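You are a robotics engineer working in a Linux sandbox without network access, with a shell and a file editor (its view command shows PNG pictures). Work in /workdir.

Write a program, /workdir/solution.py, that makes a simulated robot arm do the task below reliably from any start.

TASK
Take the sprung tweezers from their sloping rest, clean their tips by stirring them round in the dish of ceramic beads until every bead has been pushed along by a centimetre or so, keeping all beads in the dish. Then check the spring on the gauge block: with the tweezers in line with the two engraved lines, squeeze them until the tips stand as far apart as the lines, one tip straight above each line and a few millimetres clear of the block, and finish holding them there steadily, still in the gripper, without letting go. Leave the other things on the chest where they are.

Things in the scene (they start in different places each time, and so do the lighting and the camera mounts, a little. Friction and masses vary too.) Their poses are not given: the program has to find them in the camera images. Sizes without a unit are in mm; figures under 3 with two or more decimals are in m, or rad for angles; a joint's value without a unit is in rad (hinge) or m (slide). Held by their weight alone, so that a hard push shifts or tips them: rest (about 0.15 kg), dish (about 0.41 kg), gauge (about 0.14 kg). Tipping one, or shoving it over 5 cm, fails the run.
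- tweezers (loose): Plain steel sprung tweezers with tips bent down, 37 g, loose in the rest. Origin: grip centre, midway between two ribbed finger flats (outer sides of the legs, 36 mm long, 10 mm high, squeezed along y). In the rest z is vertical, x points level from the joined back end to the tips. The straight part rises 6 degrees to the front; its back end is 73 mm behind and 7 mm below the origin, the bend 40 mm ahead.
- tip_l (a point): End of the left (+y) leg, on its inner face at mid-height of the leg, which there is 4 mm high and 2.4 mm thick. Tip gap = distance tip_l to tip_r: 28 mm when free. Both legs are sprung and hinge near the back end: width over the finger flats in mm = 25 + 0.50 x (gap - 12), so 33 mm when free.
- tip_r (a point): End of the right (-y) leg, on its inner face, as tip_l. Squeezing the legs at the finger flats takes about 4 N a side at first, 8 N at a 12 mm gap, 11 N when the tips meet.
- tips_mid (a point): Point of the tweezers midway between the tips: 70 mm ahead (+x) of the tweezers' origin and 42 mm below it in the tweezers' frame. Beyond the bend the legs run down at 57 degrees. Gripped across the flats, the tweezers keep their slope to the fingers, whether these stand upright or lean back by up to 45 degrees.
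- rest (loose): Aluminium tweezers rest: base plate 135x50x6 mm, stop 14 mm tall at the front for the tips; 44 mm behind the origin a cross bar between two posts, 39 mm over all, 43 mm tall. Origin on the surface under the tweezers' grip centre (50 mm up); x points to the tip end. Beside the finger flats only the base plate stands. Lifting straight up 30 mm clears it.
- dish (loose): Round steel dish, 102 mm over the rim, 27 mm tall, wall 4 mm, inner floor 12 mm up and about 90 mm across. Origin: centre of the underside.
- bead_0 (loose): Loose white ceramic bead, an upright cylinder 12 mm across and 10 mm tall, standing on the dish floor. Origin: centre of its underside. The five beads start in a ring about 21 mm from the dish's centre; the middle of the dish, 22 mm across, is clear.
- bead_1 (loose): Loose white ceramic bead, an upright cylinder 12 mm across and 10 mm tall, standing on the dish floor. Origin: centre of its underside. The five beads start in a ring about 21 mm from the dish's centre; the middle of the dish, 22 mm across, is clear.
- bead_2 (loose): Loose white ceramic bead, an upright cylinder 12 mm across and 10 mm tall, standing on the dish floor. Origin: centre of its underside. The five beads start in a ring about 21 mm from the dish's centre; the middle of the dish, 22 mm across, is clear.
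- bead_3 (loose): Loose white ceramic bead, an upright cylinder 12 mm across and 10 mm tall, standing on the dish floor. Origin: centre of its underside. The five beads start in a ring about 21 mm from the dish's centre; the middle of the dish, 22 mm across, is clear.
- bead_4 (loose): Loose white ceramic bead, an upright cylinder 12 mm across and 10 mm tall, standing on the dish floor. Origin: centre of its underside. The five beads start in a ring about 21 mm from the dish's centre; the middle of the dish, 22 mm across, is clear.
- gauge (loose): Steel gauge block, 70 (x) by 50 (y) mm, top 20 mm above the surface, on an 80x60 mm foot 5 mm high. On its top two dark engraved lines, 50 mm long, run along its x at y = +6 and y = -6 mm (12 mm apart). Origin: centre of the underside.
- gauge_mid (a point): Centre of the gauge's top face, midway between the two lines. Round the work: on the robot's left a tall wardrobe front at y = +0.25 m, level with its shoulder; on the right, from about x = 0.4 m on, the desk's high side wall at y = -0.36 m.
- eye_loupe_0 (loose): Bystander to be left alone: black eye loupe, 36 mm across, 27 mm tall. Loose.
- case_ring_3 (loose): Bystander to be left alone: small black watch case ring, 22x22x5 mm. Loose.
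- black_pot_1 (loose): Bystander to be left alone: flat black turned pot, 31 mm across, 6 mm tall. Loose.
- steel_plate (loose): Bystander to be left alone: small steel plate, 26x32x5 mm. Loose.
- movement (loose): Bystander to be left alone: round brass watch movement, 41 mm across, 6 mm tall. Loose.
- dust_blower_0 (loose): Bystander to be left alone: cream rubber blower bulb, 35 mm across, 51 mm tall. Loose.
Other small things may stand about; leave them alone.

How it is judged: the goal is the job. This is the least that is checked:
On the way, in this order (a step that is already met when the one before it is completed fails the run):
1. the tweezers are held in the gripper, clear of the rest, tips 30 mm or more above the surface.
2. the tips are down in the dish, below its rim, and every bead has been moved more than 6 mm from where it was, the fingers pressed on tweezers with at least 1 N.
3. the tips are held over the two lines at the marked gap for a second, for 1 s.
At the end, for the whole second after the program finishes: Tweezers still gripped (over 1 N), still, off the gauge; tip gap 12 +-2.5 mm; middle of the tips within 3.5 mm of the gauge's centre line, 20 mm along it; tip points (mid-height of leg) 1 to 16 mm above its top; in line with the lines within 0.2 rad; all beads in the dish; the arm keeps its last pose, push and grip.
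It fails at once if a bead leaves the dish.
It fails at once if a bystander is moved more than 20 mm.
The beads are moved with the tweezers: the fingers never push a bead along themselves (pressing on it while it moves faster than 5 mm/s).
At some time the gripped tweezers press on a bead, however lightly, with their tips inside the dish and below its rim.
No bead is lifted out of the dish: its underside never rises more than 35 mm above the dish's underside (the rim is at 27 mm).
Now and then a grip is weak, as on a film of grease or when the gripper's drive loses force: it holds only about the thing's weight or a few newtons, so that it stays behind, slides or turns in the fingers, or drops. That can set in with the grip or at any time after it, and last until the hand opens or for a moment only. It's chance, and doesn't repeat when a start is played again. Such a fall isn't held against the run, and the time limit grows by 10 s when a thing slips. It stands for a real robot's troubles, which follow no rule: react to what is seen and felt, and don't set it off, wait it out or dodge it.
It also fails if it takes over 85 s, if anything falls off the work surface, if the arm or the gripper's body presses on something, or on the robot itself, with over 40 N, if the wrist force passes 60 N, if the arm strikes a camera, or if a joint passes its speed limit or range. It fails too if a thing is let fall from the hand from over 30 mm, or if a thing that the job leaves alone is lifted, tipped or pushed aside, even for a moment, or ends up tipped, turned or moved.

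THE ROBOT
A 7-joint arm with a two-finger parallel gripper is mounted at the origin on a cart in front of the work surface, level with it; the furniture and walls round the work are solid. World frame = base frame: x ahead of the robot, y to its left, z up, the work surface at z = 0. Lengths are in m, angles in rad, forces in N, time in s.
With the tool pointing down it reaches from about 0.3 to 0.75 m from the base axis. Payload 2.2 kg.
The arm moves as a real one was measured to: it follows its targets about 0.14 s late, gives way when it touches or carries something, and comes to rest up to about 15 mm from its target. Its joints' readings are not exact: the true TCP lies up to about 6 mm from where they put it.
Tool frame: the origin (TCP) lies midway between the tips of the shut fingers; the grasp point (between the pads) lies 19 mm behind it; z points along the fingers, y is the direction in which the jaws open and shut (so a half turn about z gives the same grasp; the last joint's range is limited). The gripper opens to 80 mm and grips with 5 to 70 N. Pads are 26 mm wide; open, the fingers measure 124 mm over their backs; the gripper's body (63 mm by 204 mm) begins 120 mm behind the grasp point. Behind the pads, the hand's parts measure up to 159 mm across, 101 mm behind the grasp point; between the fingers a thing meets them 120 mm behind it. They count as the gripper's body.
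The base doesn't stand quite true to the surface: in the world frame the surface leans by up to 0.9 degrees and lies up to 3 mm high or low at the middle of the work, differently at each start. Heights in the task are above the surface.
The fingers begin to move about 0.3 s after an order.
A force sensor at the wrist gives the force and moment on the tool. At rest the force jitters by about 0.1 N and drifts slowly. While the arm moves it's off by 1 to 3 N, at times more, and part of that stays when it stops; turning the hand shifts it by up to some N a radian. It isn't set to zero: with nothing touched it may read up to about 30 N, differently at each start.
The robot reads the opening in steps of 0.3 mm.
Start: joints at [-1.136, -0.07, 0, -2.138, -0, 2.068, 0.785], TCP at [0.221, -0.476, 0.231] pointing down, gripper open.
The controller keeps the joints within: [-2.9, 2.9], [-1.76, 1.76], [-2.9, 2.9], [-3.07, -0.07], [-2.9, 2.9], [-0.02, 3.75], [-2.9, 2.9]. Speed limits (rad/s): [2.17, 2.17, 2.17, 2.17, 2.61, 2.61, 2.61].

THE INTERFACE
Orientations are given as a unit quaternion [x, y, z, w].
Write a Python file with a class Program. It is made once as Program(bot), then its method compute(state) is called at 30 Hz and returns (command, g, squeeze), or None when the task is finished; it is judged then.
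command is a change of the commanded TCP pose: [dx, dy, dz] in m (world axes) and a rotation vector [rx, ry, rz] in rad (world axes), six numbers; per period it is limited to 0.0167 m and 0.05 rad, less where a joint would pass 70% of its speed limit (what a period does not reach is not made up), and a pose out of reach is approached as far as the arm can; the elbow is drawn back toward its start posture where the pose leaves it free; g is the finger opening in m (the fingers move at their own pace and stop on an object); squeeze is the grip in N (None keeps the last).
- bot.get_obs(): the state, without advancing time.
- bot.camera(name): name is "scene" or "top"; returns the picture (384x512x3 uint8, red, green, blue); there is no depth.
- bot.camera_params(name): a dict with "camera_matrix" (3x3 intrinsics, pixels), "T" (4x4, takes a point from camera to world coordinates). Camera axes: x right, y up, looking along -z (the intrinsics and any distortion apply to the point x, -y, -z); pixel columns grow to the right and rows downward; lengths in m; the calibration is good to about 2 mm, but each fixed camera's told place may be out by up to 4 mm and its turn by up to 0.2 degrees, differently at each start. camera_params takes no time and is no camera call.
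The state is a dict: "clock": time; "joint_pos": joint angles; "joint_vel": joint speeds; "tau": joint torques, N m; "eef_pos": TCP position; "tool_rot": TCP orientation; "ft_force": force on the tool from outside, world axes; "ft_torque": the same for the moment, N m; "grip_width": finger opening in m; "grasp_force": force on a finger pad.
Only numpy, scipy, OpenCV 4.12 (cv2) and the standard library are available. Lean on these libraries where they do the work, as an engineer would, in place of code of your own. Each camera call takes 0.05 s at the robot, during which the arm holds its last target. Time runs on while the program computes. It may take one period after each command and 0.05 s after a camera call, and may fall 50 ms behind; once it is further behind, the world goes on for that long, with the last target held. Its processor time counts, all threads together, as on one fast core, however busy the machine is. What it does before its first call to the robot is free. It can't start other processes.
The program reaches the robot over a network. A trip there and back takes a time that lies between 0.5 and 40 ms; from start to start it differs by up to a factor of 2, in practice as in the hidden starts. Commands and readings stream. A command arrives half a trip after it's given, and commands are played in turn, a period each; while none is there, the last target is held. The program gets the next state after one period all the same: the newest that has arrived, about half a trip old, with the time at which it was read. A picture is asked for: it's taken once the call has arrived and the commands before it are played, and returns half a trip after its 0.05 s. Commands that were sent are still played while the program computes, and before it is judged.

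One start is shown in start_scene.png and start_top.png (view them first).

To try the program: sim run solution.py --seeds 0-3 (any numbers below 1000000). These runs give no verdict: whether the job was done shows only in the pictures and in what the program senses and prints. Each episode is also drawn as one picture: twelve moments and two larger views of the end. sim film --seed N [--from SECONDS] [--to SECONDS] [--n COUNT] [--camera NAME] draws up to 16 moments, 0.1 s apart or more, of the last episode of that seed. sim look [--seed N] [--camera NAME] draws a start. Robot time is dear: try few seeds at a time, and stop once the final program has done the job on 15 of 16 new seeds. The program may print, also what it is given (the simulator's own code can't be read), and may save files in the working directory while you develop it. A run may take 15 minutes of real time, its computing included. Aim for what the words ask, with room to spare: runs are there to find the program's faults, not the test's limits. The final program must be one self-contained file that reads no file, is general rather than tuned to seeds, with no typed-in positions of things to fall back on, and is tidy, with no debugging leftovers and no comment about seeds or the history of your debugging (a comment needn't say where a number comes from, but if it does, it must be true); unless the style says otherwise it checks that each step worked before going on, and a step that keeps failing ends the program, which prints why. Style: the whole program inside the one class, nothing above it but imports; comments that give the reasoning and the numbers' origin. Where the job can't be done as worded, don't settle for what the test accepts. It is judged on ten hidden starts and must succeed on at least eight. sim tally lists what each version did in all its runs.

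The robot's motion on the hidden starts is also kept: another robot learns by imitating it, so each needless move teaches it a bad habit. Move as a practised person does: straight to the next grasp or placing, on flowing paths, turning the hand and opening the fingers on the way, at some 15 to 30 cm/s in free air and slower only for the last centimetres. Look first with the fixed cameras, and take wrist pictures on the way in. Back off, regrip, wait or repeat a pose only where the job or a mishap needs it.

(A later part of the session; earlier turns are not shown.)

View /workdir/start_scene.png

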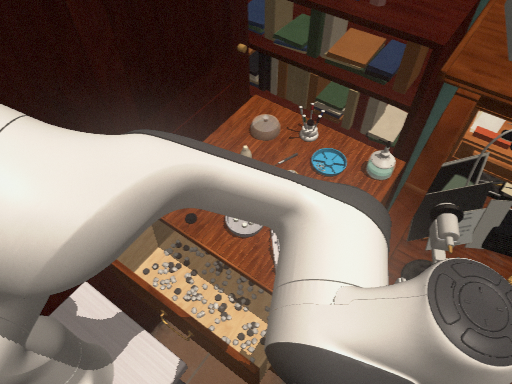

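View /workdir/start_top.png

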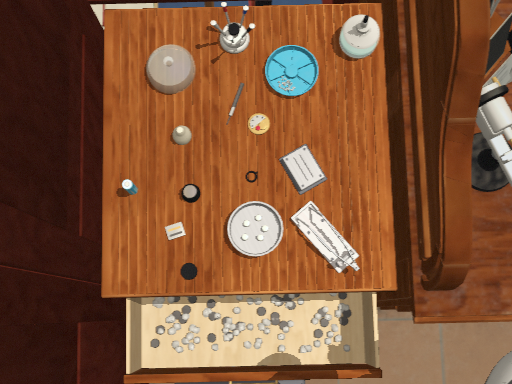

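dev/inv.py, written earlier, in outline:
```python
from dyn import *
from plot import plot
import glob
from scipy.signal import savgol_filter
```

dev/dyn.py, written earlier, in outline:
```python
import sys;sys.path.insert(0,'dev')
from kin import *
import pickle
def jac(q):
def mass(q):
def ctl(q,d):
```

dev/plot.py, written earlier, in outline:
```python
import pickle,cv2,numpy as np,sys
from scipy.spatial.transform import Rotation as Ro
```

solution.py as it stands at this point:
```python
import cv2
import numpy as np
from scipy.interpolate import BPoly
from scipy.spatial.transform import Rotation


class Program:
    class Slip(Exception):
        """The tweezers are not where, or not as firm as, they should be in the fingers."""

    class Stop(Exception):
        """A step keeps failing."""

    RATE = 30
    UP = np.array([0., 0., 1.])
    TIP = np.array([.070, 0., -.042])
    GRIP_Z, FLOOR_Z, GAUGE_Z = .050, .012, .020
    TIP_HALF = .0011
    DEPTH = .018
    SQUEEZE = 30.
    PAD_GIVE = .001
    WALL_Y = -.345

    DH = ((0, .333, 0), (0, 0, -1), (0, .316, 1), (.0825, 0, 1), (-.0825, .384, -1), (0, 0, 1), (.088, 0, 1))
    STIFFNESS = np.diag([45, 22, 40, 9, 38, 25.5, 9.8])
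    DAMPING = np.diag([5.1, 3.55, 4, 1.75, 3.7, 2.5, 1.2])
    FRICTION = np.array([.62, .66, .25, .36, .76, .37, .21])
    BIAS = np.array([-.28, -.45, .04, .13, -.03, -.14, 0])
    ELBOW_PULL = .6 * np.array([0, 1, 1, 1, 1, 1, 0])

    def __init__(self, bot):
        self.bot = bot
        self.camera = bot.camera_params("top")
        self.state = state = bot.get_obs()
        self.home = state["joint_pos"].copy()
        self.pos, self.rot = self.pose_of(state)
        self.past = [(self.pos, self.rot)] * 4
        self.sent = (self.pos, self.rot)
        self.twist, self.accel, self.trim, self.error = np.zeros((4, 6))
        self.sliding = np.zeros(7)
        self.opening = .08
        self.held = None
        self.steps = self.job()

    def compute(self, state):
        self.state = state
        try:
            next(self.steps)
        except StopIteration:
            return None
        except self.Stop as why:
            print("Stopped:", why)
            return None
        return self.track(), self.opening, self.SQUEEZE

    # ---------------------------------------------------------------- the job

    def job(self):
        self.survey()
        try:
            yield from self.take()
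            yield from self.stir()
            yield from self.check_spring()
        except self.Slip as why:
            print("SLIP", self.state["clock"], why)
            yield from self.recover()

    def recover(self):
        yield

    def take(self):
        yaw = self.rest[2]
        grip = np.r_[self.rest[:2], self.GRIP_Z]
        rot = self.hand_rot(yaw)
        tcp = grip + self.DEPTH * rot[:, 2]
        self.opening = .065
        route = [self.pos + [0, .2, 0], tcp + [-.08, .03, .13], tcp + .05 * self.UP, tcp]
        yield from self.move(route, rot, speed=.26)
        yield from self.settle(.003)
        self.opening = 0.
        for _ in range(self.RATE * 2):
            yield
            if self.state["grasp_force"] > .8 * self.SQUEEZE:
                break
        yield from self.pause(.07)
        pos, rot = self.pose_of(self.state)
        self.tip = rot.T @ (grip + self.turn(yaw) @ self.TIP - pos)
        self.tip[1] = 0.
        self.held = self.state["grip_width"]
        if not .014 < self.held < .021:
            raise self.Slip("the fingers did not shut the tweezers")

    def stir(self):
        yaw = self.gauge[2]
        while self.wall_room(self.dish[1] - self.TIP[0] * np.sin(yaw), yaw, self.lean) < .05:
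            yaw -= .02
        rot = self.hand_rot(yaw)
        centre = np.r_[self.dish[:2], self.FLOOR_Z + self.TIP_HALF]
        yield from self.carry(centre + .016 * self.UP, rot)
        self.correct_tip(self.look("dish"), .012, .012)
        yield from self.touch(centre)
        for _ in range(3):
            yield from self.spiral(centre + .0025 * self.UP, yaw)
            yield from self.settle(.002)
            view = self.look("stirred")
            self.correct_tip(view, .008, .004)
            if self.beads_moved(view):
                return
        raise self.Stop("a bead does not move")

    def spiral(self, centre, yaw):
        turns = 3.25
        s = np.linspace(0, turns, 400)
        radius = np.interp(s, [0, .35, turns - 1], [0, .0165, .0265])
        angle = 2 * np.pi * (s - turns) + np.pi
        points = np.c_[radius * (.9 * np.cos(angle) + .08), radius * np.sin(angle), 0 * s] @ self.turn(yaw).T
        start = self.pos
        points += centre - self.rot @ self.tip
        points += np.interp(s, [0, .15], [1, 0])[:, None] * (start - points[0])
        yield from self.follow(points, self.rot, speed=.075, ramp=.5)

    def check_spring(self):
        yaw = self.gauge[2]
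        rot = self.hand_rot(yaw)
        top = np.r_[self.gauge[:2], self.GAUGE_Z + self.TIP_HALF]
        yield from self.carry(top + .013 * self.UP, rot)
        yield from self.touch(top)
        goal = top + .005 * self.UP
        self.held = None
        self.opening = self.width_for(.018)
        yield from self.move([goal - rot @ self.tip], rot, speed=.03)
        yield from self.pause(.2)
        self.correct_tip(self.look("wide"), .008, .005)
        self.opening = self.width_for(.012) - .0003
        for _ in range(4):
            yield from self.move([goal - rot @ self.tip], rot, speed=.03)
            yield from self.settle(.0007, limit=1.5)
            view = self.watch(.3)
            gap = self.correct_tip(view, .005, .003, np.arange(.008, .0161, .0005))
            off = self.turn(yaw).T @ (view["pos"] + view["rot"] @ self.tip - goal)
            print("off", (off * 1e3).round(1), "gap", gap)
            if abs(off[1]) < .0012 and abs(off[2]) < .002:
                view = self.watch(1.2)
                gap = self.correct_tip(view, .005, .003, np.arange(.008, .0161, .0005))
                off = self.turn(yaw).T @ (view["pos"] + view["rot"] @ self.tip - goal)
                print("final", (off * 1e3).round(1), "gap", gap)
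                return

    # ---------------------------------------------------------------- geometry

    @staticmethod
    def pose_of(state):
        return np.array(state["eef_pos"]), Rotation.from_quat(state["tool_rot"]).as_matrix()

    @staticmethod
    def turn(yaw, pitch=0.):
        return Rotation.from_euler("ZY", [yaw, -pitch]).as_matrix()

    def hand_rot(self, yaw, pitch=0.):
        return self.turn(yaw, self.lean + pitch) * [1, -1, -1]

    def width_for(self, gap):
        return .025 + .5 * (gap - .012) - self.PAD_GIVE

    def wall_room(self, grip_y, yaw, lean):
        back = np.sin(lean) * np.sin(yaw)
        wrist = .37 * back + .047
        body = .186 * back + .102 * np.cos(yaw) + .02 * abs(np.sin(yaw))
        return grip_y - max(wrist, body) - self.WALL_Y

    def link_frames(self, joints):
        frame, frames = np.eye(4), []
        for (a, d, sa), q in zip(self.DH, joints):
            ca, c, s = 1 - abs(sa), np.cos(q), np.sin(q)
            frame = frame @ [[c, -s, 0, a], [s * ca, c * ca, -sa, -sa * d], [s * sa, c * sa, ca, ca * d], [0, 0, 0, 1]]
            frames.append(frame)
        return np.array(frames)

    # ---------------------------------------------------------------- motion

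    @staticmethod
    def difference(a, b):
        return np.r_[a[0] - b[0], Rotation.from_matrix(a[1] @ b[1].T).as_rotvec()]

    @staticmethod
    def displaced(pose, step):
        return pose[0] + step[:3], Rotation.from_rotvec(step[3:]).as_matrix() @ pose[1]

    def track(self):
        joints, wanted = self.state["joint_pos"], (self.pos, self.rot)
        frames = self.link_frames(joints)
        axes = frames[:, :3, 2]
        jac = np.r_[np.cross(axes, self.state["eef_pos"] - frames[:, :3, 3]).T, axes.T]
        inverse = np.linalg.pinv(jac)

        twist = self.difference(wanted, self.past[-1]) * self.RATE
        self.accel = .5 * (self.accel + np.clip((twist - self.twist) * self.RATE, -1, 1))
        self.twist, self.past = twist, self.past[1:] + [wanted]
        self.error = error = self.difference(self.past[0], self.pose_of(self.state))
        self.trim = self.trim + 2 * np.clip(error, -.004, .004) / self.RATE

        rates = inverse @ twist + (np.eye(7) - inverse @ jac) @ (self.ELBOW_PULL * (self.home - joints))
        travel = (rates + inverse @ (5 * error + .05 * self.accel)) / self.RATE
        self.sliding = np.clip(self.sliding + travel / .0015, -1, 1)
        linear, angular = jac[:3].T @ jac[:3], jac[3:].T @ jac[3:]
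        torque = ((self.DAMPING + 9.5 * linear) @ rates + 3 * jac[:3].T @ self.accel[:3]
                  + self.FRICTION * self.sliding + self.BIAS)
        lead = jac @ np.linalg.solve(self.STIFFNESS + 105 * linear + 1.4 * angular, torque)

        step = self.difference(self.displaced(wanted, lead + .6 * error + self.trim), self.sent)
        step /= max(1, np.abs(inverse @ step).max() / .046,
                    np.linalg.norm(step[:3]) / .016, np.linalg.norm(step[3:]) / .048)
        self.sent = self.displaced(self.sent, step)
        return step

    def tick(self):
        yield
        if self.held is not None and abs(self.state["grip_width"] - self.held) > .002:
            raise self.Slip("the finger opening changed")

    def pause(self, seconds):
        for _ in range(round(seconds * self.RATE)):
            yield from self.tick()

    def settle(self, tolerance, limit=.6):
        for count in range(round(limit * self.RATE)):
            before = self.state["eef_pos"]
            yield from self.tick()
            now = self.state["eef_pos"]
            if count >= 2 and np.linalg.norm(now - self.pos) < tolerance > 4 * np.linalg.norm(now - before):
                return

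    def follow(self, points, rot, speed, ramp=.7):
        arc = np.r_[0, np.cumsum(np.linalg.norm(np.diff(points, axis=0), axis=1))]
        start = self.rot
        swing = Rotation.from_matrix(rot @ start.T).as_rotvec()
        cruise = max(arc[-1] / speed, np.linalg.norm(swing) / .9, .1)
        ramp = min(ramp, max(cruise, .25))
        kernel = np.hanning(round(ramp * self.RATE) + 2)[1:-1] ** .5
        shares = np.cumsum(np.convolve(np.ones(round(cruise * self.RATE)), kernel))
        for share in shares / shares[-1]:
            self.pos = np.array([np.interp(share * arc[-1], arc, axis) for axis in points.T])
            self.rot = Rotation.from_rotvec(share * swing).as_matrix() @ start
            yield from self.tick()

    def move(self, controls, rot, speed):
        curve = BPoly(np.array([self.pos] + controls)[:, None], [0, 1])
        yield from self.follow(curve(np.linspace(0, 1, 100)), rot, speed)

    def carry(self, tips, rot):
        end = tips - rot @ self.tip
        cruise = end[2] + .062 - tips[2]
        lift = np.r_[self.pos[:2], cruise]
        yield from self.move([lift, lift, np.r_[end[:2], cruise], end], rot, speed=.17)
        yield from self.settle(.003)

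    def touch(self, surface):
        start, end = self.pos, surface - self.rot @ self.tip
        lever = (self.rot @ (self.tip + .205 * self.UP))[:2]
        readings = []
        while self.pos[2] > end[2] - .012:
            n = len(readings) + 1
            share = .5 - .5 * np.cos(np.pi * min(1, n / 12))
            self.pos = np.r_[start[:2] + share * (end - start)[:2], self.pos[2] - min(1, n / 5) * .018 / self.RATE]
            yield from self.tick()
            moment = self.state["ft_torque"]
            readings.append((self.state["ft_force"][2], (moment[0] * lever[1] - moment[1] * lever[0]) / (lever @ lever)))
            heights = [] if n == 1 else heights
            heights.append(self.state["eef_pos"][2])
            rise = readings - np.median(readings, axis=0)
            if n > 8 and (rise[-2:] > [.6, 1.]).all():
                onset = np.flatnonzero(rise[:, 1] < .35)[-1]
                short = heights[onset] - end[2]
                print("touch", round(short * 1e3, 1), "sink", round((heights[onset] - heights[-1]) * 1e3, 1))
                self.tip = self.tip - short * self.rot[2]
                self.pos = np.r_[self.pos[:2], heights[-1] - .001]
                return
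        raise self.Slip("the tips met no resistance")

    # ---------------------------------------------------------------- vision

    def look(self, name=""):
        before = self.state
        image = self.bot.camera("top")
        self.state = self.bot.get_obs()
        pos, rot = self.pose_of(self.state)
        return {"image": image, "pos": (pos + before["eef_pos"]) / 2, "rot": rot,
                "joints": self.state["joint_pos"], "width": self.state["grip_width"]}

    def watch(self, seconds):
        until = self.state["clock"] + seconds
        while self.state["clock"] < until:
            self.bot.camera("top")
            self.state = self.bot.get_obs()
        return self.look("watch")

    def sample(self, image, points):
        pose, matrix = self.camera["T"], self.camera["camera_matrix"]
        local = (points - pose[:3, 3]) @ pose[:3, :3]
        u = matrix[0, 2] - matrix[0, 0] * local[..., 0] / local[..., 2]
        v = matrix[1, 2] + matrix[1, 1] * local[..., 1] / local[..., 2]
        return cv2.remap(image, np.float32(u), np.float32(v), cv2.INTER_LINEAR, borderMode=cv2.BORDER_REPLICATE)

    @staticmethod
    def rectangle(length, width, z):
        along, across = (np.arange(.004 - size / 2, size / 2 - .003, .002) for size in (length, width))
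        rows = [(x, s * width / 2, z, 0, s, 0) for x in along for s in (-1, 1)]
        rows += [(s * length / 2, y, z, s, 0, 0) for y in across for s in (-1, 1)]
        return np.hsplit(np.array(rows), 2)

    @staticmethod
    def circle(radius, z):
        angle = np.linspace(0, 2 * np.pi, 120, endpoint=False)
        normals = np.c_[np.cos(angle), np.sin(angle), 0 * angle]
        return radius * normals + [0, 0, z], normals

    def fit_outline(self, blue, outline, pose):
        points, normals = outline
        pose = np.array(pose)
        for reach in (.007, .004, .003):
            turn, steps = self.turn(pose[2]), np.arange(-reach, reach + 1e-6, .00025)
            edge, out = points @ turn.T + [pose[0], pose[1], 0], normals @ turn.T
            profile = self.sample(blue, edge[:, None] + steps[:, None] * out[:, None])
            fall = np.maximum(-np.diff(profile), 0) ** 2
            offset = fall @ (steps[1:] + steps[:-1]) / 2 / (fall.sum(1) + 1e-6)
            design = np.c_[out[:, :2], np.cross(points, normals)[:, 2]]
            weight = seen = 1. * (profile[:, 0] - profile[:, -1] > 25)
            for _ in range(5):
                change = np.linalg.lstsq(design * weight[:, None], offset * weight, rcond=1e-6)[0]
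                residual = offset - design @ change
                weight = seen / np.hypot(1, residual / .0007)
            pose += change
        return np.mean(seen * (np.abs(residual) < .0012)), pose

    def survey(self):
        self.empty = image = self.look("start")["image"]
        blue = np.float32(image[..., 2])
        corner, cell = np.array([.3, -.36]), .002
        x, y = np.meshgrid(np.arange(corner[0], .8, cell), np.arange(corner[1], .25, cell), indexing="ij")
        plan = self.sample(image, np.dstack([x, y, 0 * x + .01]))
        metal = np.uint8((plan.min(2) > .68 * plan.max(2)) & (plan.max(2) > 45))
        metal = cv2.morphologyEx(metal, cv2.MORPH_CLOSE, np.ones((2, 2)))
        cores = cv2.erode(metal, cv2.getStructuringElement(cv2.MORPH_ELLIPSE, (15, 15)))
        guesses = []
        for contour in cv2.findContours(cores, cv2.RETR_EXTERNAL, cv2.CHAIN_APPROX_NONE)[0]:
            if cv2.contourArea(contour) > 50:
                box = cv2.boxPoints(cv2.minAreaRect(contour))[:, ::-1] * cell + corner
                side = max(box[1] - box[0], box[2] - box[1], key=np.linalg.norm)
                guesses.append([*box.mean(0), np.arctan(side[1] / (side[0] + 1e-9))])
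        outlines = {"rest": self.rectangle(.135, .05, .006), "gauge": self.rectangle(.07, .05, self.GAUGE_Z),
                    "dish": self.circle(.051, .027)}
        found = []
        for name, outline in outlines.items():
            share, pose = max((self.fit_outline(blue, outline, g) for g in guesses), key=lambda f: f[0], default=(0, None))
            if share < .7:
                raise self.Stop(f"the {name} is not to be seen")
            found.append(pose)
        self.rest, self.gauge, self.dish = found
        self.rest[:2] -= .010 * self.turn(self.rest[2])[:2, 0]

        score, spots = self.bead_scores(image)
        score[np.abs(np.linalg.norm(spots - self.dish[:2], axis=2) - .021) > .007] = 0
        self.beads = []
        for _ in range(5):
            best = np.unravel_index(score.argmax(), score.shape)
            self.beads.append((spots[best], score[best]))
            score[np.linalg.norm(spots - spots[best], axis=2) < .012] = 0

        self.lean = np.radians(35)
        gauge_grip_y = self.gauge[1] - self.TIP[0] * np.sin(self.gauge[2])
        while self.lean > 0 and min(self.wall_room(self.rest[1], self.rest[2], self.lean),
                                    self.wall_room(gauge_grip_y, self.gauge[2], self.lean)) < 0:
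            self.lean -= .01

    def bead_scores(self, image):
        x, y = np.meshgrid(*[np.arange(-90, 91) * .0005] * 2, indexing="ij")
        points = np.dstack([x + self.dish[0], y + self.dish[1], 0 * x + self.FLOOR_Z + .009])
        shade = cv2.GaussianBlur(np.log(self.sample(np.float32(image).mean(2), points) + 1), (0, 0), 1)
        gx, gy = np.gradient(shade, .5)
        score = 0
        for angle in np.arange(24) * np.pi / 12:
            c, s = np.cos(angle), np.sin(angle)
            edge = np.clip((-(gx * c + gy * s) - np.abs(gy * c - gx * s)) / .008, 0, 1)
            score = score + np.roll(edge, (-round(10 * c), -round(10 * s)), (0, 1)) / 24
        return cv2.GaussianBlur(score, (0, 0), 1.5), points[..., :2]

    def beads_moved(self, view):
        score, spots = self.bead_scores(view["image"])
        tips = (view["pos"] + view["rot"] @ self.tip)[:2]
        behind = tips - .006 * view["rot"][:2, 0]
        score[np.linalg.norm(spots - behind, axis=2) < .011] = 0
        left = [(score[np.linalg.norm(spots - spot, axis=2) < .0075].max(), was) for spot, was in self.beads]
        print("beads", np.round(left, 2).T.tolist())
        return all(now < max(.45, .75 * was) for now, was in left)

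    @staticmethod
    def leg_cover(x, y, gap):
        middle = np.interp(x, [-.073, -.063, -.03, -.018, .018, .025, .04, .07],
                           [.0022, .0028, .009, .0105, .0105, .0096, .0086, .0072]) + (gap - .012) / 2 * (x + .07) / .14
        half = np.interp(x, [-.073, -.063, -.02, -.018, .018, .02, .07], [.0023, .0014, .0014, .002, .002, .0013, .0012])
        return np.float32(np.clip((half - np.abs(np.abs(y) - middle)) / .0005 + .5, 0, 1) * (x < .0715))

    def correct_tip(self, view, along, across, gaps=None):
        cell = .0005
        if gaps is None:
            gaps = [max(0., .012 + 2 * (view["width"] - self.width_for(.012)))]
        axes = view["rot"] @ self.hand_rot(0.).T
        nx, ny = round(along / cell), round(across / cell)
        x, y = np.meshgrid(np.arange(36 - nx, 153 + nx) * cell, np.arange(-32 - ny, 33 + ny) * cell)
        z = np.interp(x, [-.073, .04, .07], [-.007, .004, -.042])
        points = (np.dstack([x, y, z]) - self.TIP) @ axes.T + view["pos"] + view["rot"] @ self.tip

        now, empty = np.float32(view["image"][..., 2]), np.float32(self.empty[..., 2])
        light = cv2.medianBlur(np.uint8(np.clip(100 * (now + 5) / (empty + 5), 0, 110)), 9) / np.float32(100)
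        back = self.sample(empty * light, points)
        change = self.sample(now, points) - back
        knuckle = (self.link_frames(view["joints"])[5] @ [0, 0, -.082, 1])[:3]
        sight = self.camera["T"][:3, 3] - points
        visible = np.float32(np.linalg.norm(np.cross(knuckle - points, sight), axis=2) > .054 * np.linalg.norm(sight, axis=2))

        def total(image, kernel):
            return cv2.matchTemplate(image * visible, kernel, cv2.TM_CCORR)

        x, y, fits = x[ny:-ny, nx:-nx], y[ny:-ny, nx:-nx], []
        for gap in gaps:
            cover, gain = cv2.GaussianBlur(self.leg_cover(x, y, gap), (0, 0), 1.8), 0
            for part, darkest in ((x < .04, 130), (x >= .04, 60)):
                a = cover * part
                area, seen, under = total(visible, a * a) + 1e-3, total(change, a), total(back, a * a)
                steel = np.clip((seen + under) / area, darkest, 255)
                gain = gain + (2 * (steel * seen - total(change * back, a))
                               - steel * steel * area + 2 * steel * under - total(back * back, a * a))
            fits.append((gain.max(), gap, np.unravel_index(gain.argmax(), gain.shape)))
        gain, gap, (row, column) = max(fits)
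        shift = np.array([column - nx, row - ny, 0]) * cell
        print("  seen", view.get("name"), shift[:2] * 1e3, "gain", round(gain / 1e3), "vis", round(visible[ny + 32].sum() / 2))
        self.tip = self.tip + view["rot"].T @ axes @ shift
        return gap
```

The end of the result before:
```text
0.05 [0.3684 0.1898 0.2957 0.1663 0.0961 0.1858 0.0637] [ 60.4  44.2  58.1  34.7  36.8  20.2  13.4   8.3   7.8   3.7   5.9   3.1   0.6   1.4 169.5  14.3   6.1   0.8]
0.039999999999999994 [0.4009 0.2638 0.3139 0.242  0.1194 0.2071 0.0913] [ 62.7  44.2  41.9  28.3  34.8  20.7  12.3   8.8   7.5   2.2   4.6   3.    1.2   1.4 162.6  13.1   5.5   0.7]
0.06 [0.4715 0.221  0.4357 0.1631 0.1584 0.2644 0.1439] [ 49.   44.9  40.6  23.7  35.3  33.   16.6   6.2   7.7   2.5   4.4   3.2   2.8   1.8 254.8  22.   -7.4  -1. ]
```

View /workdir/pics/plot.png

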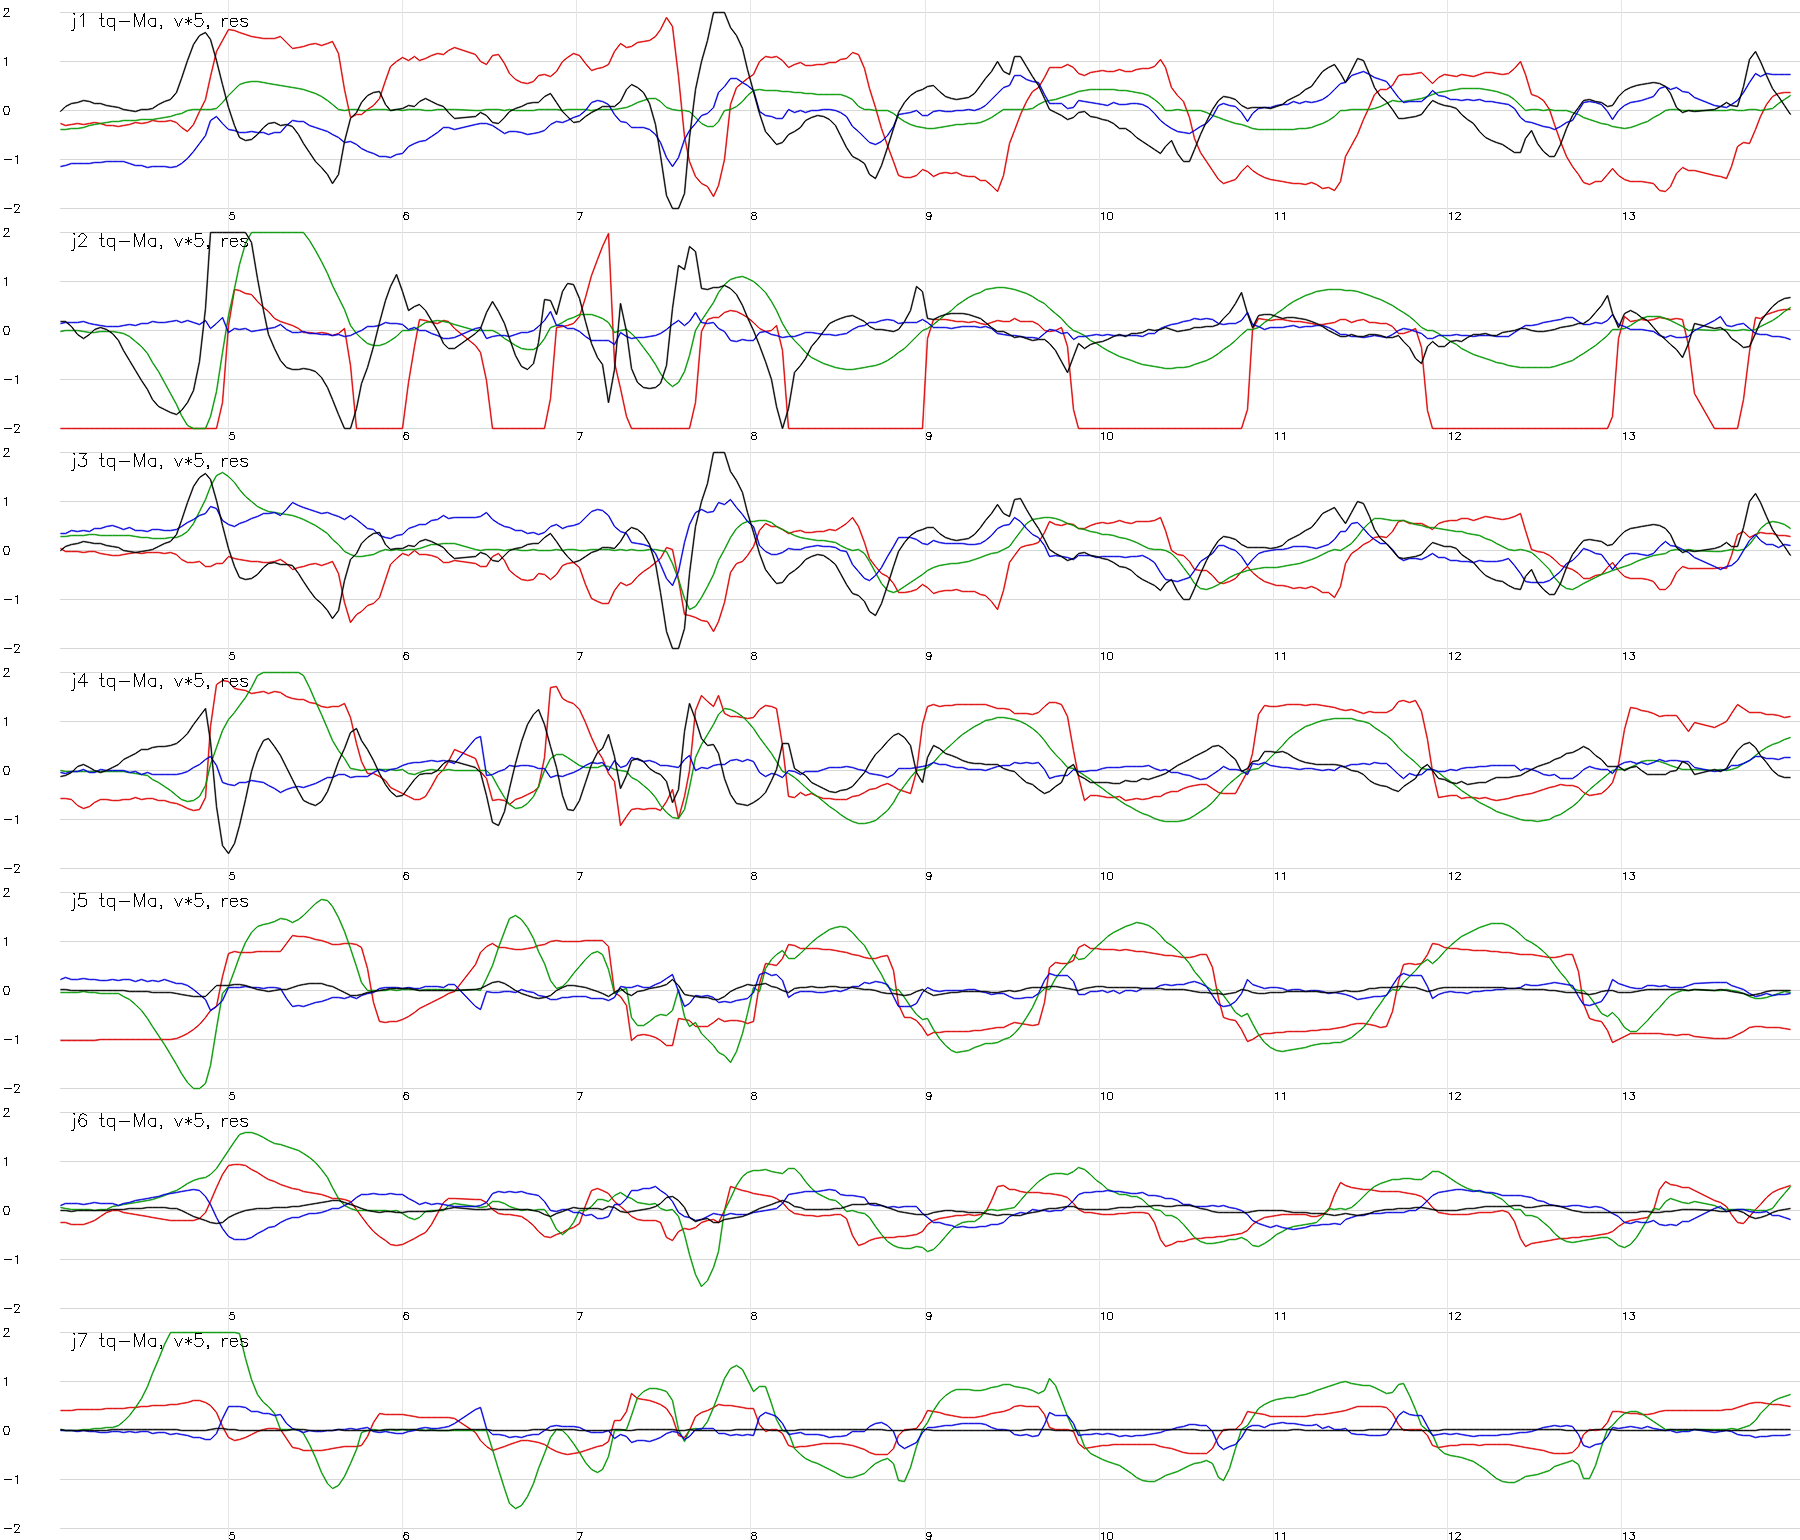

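```bash
cd /workdir/dev; cat > inv2.py <<'E'
from inv import *
for f in sorted(glob.glob('../log/r*.pkl'))[:4]:
    A=load(f);t=A['clock'];Q=A['joint_pos'];V=A['joint_vel'];J=A['J'];tc=np.r_[t[1:],t[-1]+1/30];I=np.eye(7)
    z=Ro.from_quat(A['tool_rot']).as_matrix()[:,:,2];N=np.array([np.linalg.svd(j)[2][-1] for j in J]);out=[]
    for back in (0,.1,.205):
      Jf=J[:,:3]+np.cross(J[:,3:].transpose(0,2,1),-back*z[:,None]).transpose(0,2,1)
      Jp=Jf.transpose(0,2,1)@Jf;Jr=J[:,3:].transpose(0,2,1)@J[:,3:]
      for D in np.arange(0,.1,.01):
        E=np.stack([np.interp(t-D,tc,A['C'][:,k]) for k in range(7)],1)-Q
        X=np.concatenate([E[:,:,None]*I,-V[:,:,None]*I,np.stack([mv(Jp,E),-mv(Jp,V),mv(Jr,E),-mv(Jr,V)],2),np.ones((len(t),1,1))*I,A['G']],2)
        w=np.linalg.lstsq(X.reshape(-1,X.shape[2]),A['tau'].ravel(),rcond=1e-5)[0];r=A['tau']-X@w
        out.append((r[:,[1,3,4,5]].std(),back,D,r.std(0),w[:18].round(1),E,w,r,Jp))
    b=min(out,key=lambda x:x[0]);print(*b[1:5])
    E,w,r,Jp=b[5:];tq=w[:7]*E-w[7:14]*V+w[14]*mv(Jp,E)-w[15]*mv(Jp,V)+w[16]*mv(Jr,E)-w[17]*mv(Jr,V);Ma=mv(A['M'],np.gradient(V,t,axis=0))
    for j in range(7):
        m=np.abs(V[:,j])>.02;X=np.c_[np.sign(V[:,j]),0*t+1,V[:,j],Ma[:,j]];print('  ',j+1,np.linalg.lstsq(X[m],tq[m,j],rcond=None)[0].round(2),end='')
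    print()
plot(t,[(f'j{j+1} tq-Ma, v*5, res',np.c_[(tq-Ma)[:,j],V[:,j]*5,r[:,j]],-2,2) for j in range(7)],'../pics/plot.png')
E
python3 inv2.py
```

```text
0.205 0.05 [0.1829 0.1051 0.1875 0.0368 0.0285 0.0285 0.0225] [ 37.2  28.4  42.2  25.9  35.1  25.6  10.1   4.8   5.7   5.2   5.6   2.9   2.3   1.  408.6  37.2  14.8   1.9]
   1 [ 1.12 -0.33 -0.2   1.03]   2 [ 1.39 -0.91  0.45  1.12]   3 [ 0.48 -0.17 -0.08  0.96]   4 [ 1.04  0.18 -0.81  1.2 ]   5 [0.85 0.04 0.01 0.82]   6 [ 0.34 -0.02  0.13  0.61]   7 [ 0.39  0.02 -0.03  3.66]
0.205 0.04 [0.2455 0.1392 0.2756 0.0546 0.0756 0.0325 0.0366] [ 44.4  29.7  38.   25.6  35.1  23.2  10.    6.1   5.9   3.6   5.3   2.9   1.9   1.1 384.5  35.8  15.3   1.8]
   1 [ 1.05 -0.46  0.17  1.09]   2 [ 1.41 -0.95  0.35  1.14]   3 [ 0.28 -0.12  1.06  0.82]   4 [ 0.94  0.21 -0.37  1.13]   5 [ 0.86  0.05 -0.03  0.92]   6 [0.33 0.02 0.2  0.55]   7 [ 0.39  0.02 -0.02  4.66]
0.205 0.06 [0.2522 0.1314 0.2634 0.0706 0.0587 0.0461 0.031 ] [ 25.1  23.2  20.4  24.3  34.9  27.6   9.6   2.6   4.5   3.3   5.4   3.    2.4   0.8 457.4  42.8  15.2   2.1]
   1 [ 1.   -0.37  0.24  0.96]   2 [ 1.41 -1.22  0.63  1.13]   3 [ 0.55 -0.36 -1.48  0.95]   4 [ 0.98  0.36 -0.45  1.1 ]   5 [ 0.85  0.03 -0.08  0.97]   6 [ 0.36 -0.02  0.06  0.84]   7 [ 0.39  0.04 -0.03  1.39]
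0.205 0.04 [0.15   0.1066 0.1894 0.0418 0.063  0.0263 0.0288] [ 38.8  29.4  45.3  26.1  35.3  24.1   9.6   5.4   5.9   5.3   5.4   2.9   1.9   1.1 385.5  33.9  16.1   1.9]
   1 [ 1.13 -0.31 -0.12  1.02]   2 [ 1.4  -0.99  0.37  1.12]   3 [ 0.4  -0.21  0.31  0.98]   4 [ 0.96  0.21 -0.29  1.12]   5 [ 0.83  0.06 -0.01  1.34]   6 [ 0.34 -0.03  0.24  0.71]   7 [ 0.39  0.02 -0.01  5.47]
```

```bash
cd /workdir/dev; cat > arm2.py <<'E'
from dyn import *
from plot import plot
F0=np.array([1.1,1.4,.5,1.0,.85,.35,.39]);B0=np.array([-.35,-1,-.2,.22,.04,0,.02])
class Arm:
    def __init__(s,q=q0,delay=.045,f=F0,b=B0,m=1.1):
        s.q=q.copy();s.v=np.zeros(7);s.c=[q.copy()]*8;s.delay=delay;s.f=f;s.b=b;s.m=m
    def step(s,c):
        s.c=s.c[-7:]+[c];T,J=jac(s.q);Jf=J[:3]+np.cross(J[3:].T,-L*T[:3,2]).T;Jp=Jf.T@Jf;Jr=J[3:].T@J[3:]
        K=np.diag(KQ)+400*Jp+15*Jr;D=np.diag(KD)+37*Jp+2*Jr;M=s.m*mass(s.q)+.02*np.eye(7)
        h=1/120;A=M+h*D;dg=np.diag(A);f=s.f*h
        for k in range(4):
            u=6+(k+1)/4-s.delay*30;i=min(int(u),6);c=s.c[i]+(s.c[i+1]-s.c[i])*(u-i)
            b=M@s.v+h*(K@(c-s.q)-s.b);v=s.v
            for it in range(6):
                for j in range(7):
                    r=b[j]-A[j]@v+dg[j]*v[j];v[j]=(r-max(-f[j],min(f[j],r)))/dg[j]
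            s.q=s.q+h*v
        return s.q
if __name__=='__main__':
    from inv import load
    import glob
    from scipy.optimize import least_squares
    from multiprocessing import Pool
    for f in sorted(glob.glob('../log/r*.pkl'))[:3]:
        A=load(f);t=A['clock'];tc=np.r_[t[1:],t[-1]+1/30];tt=np.arange(0,14,1/30)
        ip=lambda t,X:np.stack([np.interp(tt,t,X[:,k]) for k in range(7)],1)
        Cu=ip(tc,A['C']);Qu=ip(t,A['joint_pos']);J=np.array([jac(q)[1] for q in Qu])
        def res(x):
            a=Arm(q0,.045+x[0]*.01,F0+x[1:8]*.1,B0+x[8:15]*.1,1.1+x[15]*.1);S=np.array([a.step(c) for c in Cu])
            return np.r_[(np.einsum('nij,nj->ni',J,S-Qu)*[1e3,1e3,1e3,200,200,200]).ravel(),x]
        x=np.zeros(16)
        with Pool(4) as p:
            for it in range(4):
                r=res(x);Jx=(np.array(p.map(res,[x+.1*e for e in np.eye(16)]))-r).T/.1;x-=np.linalg.solve(Jx.T@Jx+3*np.eye(16),Jx.T@r)
        print(r[:-16].reshape(-1,6).std(0),.045+x[0]*.01,F0+x[1:8]*.1,B0+x[8:15]*.1,1.1+x[15]*.1,sep='\n')
    X=[];y=[]
    for q in Qu[::10]:
        Ts=np.array(fk(q,L,True)[1]);c=[]
        for i,o in ((3,0),(5,0),(6,.107)):
            p=Ts[i,:3,3]+o*Ts[i,:3,2];Jv=np.cross(Ts[:,:3,2],p-Ts[:,:3,3]).T*(np.arange(7)<=i);c.append((Jv.T@Jv).ravel())
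        X.append(np.array(c).T);y.append(1.1*mass(q).ravel())
    w=np.linalg.lstsq(np.vstack(X),np.hstack(y),rcond=None);print(w[0],np.abs(np.vstack(X)@w[0]-np.hstack(y)).max())
E
OMP_NUM_THREADS=1 python3 arm2.py
```

```text
[0.7388 0.6277 0.7479 0.1715 0.3282 0.2511]
0.05774513617819988
[1.2684 1.5114 0.6008 0.9226 0.8495 0.3801 0.3739]
[-0.2871 -0.9198 -0.1814  0.2113  0.012   0.0001  0.0479]
1.0474066521015386
[0.7119 0.6406 0.6976 0.1937 0.2984 0.2556]
0.048921592881571135
[1.2653 1.5155 0.5935 0.9185 0.8609 0.3817 0.376 ]
[-0.2491 -0.9436 -0.1703  0.189  -0.0026  0.0373  0.0463]
1.0564268769683967
[0.6861 0.6341 1.0366 0.2826 0.4202 0.2922]
0.06906675633751139
[1.2045 1.5093 0.6006 0.8912 0.8642 0.3892 0.367 ]
[-0.4793 -1.1272 -0.0687  0.2736  0.0071  0.0094  0.0605]
1.0064320510143987
[5.788  3.955  2.5363] 0.13702196490202545
```

```bash
cd /workdir; python3 - <<'E'
s=open('solution.py').read()
a=s.index("    STIFFNESS =");b=s.index("    ELBOW_PULL")
s=s[:a]+'''    STIFFNESS = np.diag([40, 30, 50, 25, 35, 25, 10]), np.diag([400, 400, 400, 15, 15, 15])
    DAMPING = np.diag([4, 6, 5, 5, 3, 2, 1]), np.diag([37, 37, 37, 2, 2, 2])
    MASSES = ((3, 0., 5.5), (5, 0., 3.8), (6, .107, 2.4))
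    FRICTION = np.array([1.25, 1.51, .6, .91, .86, .38, .37])
    BIAS = np.array([-.34, -1., -.14, .22, 0, 0, .05])
    G = [.5, 2, 4, .0015, .9, 2.6, .03, .0, .5]
'''+s[b:]
a=s.index("    def track(self)");b=s.index("    def tick(")
s=s[:a]+'''    @staticmethod
    def jacobian(frames, point, link=6):
        axes = frames[:, :3, 2] * (np.arange(7) <= link)[:, None]
        return np.r_[np.cross(axes, point - frames[:, :3, 3]).T, axes.T]

    def track(self):
        kp, ki, ks, w, fs, dl, lead, kd, af = self.G
        joints, wanted = self.state["joint_pos"], (self.pos, self.rot)
        frames = self.link_frames(joints)
        jac = self.jacobian(frames, self.state["eef_pos"])
        inverse = np.linalg.pinv(jac)
        inertia = 0
        for link, offset, mass in self.MASSES:
            flange = self.jacobian(frames, frames[link, :3] @ [0, 0, offset, 1], link)
            inertia = inertia + mass * flange[:3].T @ flange[:3]
        stiffness, damping = (own + flange.T @ shared @ flange for own, shared in (self.STIFFNESS, self.DAMPING))

        twist = self.difference(wanted, self.past[-1]) * self.RATE
        self.accel = self.accel + af * (np.clip((twist - self.twist) * self.RATE, -1.5, 1.5) - self.accel)
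        self.twist, self.past = twist, self.past[1:] + [wanted]
        i = int(dl); now = self.pose_of(self.state)
        error = self.difference(self.past[-1-i], now) * (1 - dl + i) + self.difference(self.past[-2-i], now) * (dl - i)
        drift, self.error = (error - self.error) * self.RATE, error
        self.trim = self.trim + ki * np.clip(error, -.004, .004) / self.RATE

        rates = inverse @ twist + (np.eye(7) - inverse @ jac) @ (self.ELBOW_PULL * (self.home - joints))
        travel = (rates + inverse @ (ks * error + lead * self.accel)) / self.RATE
        self.sliding = np.clip(self.sliding + travel / w, -1, 1)
        torque = inertia @ inverse @ self.accel + damping @ rates + fs * self.FRICTION * self.sliding + self.BIAS
        lead = jac @ np.linalg.solve(stiffness, torque)

        step = self.difference(self.displaced(wanted, lead + kp * error + kd * drift + self.trim), self.sent)
        step /= max(1, np.abs(inverse @ step).max() / .046,
                    np.linalg.norm(step[:3]) / .016, np.linalg.norm(step[3:]) / .048)
        self.sent = self.displaced(self.sent, step)
        return step

'''+s[b:]
s=s.replace("[(self.pos, self.rot)] * 4","[(self.pos, self.rot)] * 6")
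a=s.index("    def follow(");b=s.index("    def touch(")
s=s[:a]+'''    def move(self, waypoints, rot, speed, blend=.6):
        points, start = np.vstack([self.pos, waypoints]), self.rot
        arc = np.r_[0, np.cumsum(np.linalg.norm(np.diff(points, axis=0), axis=1))]
        swing = Rotation.from_matrix(rot @ start.T).as_rotvec()
        count = 1 + round(self.RATE * max(arc[-1] / speed, np.linalg.norm(swing) / .9))
        window = np.hanning(round(blend * self.RATE) + 2)[1:-1]
        shares = np.pad(np.linspace(0, 1, count + 1), len(window) - 1, "edge")[1:]
        columns = [np.interp(shares * arc[-1], arc, axis) for axis in points.T] + [shares]
        for *pos, share in np.transpose([np.convolve(c, window / window.sum(), "valid") for c in columns]):
            self.pos, self.rot = np.array(pos), Rotation.from_rotvec(share * swing).as_matrix() @ start
            yield from self.tick()

'''+s[b:]
open('solution.py','w').write(s)
E
cat > dev/tune2.py <<'E'
from arm2 import *
sys.path.insert(0,'..');import solution
from multiprocessing import Pool
F1=np.array([1.25,1.51,.6,.91,.86,.38,.37])
class Bot:
    def __init__(s,a): s.a=a
    def camera_params(s,n): return {}
    def get_obs(s):
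        T=fk(s.a.q,L);return dict(joint_pos=s.a.q.copy(),eef_pos=T[:3,3],tool_rot=Ro.from_matrix(T[:3,:3]).as_quat())
class P(solution.Program):
    def job(s):
        s.lean=.52;R=s.hand_rot(.5);s.w=.03;g=np.array([.47,-.19,.035]);U=s.UP
        yield from s.move([s.pos+[.02,.17,0],g+[-.06,-.01,.11],g+.03*U,g],R,.24,.8);s.w=.5;yield from s.pause(.8);s.w=.1
        d=np.array([.46,-.08,.045]) if s.k%2 else np.array([.57,-.17,.045])
        yield from s.move([g+.05*U,d+.04*U,d+.016*U],R,.16);s.w=.6;yield from s.pause(.2)
        for n in range(30): s.pos=s.pos-min(1,n/5)*.0006*U;yield
        s.w=1;t=np.linspace(0,3.6,400);r=np.interp(t,[0,.4,2.6],[0,.015,.0275]);a=2*np.pi*(t-3.6)+np.pi
        yield from s.move(d+np.c_[r*np.cos(a),r*np.sin(a),0*a],R,.07,.45);s.w=.1
        e=np.array([.57,-.19,.055]) if s.k%2 else np.array([.45,-.08,.055])
        yield from s.move([s.pos+.04*U,e+.03*U,e+.01*U],R,.16);s.w=.6;yield from s.pause(.2)
        for n in range(25): s.pos=s.pos-min(1,n/5)*.0006*U;yield
        yield from s.move([e],R,.03,.4);s.w=1.5;yield from s.pause(.4);yield from s.move([e+[.001,-.002,0]],R,.03,.4);yield from s.pause(1.2)
def run(a):
    par,seed=a;g=np.random.default_rng(seed);arm=Arm(q0,[.045,.06,.07,.085][seed%4],F1*g.uniform(.9,1.1,7),B0*g.uniform(.85,1.15,7),1.05)
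    b=Bot(arm);p=P(b);p.G=par;p.k=seed;c=q0;E=[];Wt=[];U=[]
    while (r:=p.compute(b.get_obs())):
        c=ctl(c,r[0]);arm.step(c);E.append(p.error[:3]*1e3);Wt.append(p.w);U.append((p.sent[0]-p.pos)*1e3)
    return np.array(E),np.array(Wt),np.array(U)
def cost(r): return np.sqrt(np.mean([((E*w[:,None]*[1,1,1.5])**2).mean()+.02*(np.diff(U,axis=0)**2).mean() for E,w,U in r]))
if __name__=='__main__':
    x=np.array(P.G);st=np.array([.25,1,2,.0005,.05,.4,.02,.03,.25])
    with Pool(4) as p:
        f=lambda x:cost(p.map(run,[(x,s) for s in range(4)]));b=f(x);print(b)
        for it in range(4):
            for k in range(9):
                for sg in (1,-1):
                    y=x.copy();y[k]+=sg*st[k]
                    if y[k]<0 or y[3]<4e-4 or y[8]>1: continue
                    c=f(y)
                    if c<b-.004: b,x=c,y;break
            print(b,x,flush=True)
        r=p.map(run,[(x,s) for s in range(4)])
    n=min(len(E) for E,w,U in r)
    plot(np.arange(n)/30,[('e',E[:n],-5,5) for E,w,U in r]+[('u',r[0][2][:n])],'../pics/plot.png')
E
cd dev; OMP_NUM_THREADS=1 python3 tune2.py
```

View /workdir/pics/plot.png

```text
0.8583106190541706
0.6179494933709739 [0.5   1.    4.    0.001 0.9   3.    0.05  0.03  0.75 ]
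0.5265857754716261 [0.75  0.    4.    0.001 0.9   3.    0.05  0.06  1.   ]
0.5100970245750515 [0.75  0.    4.    0.001 0.9   3.    0.05  0.09  1.   ]
0.5100970245750515 [0.75  0.    4.    0.001 0.9   3.    0.05  0.09  1.   ]
```

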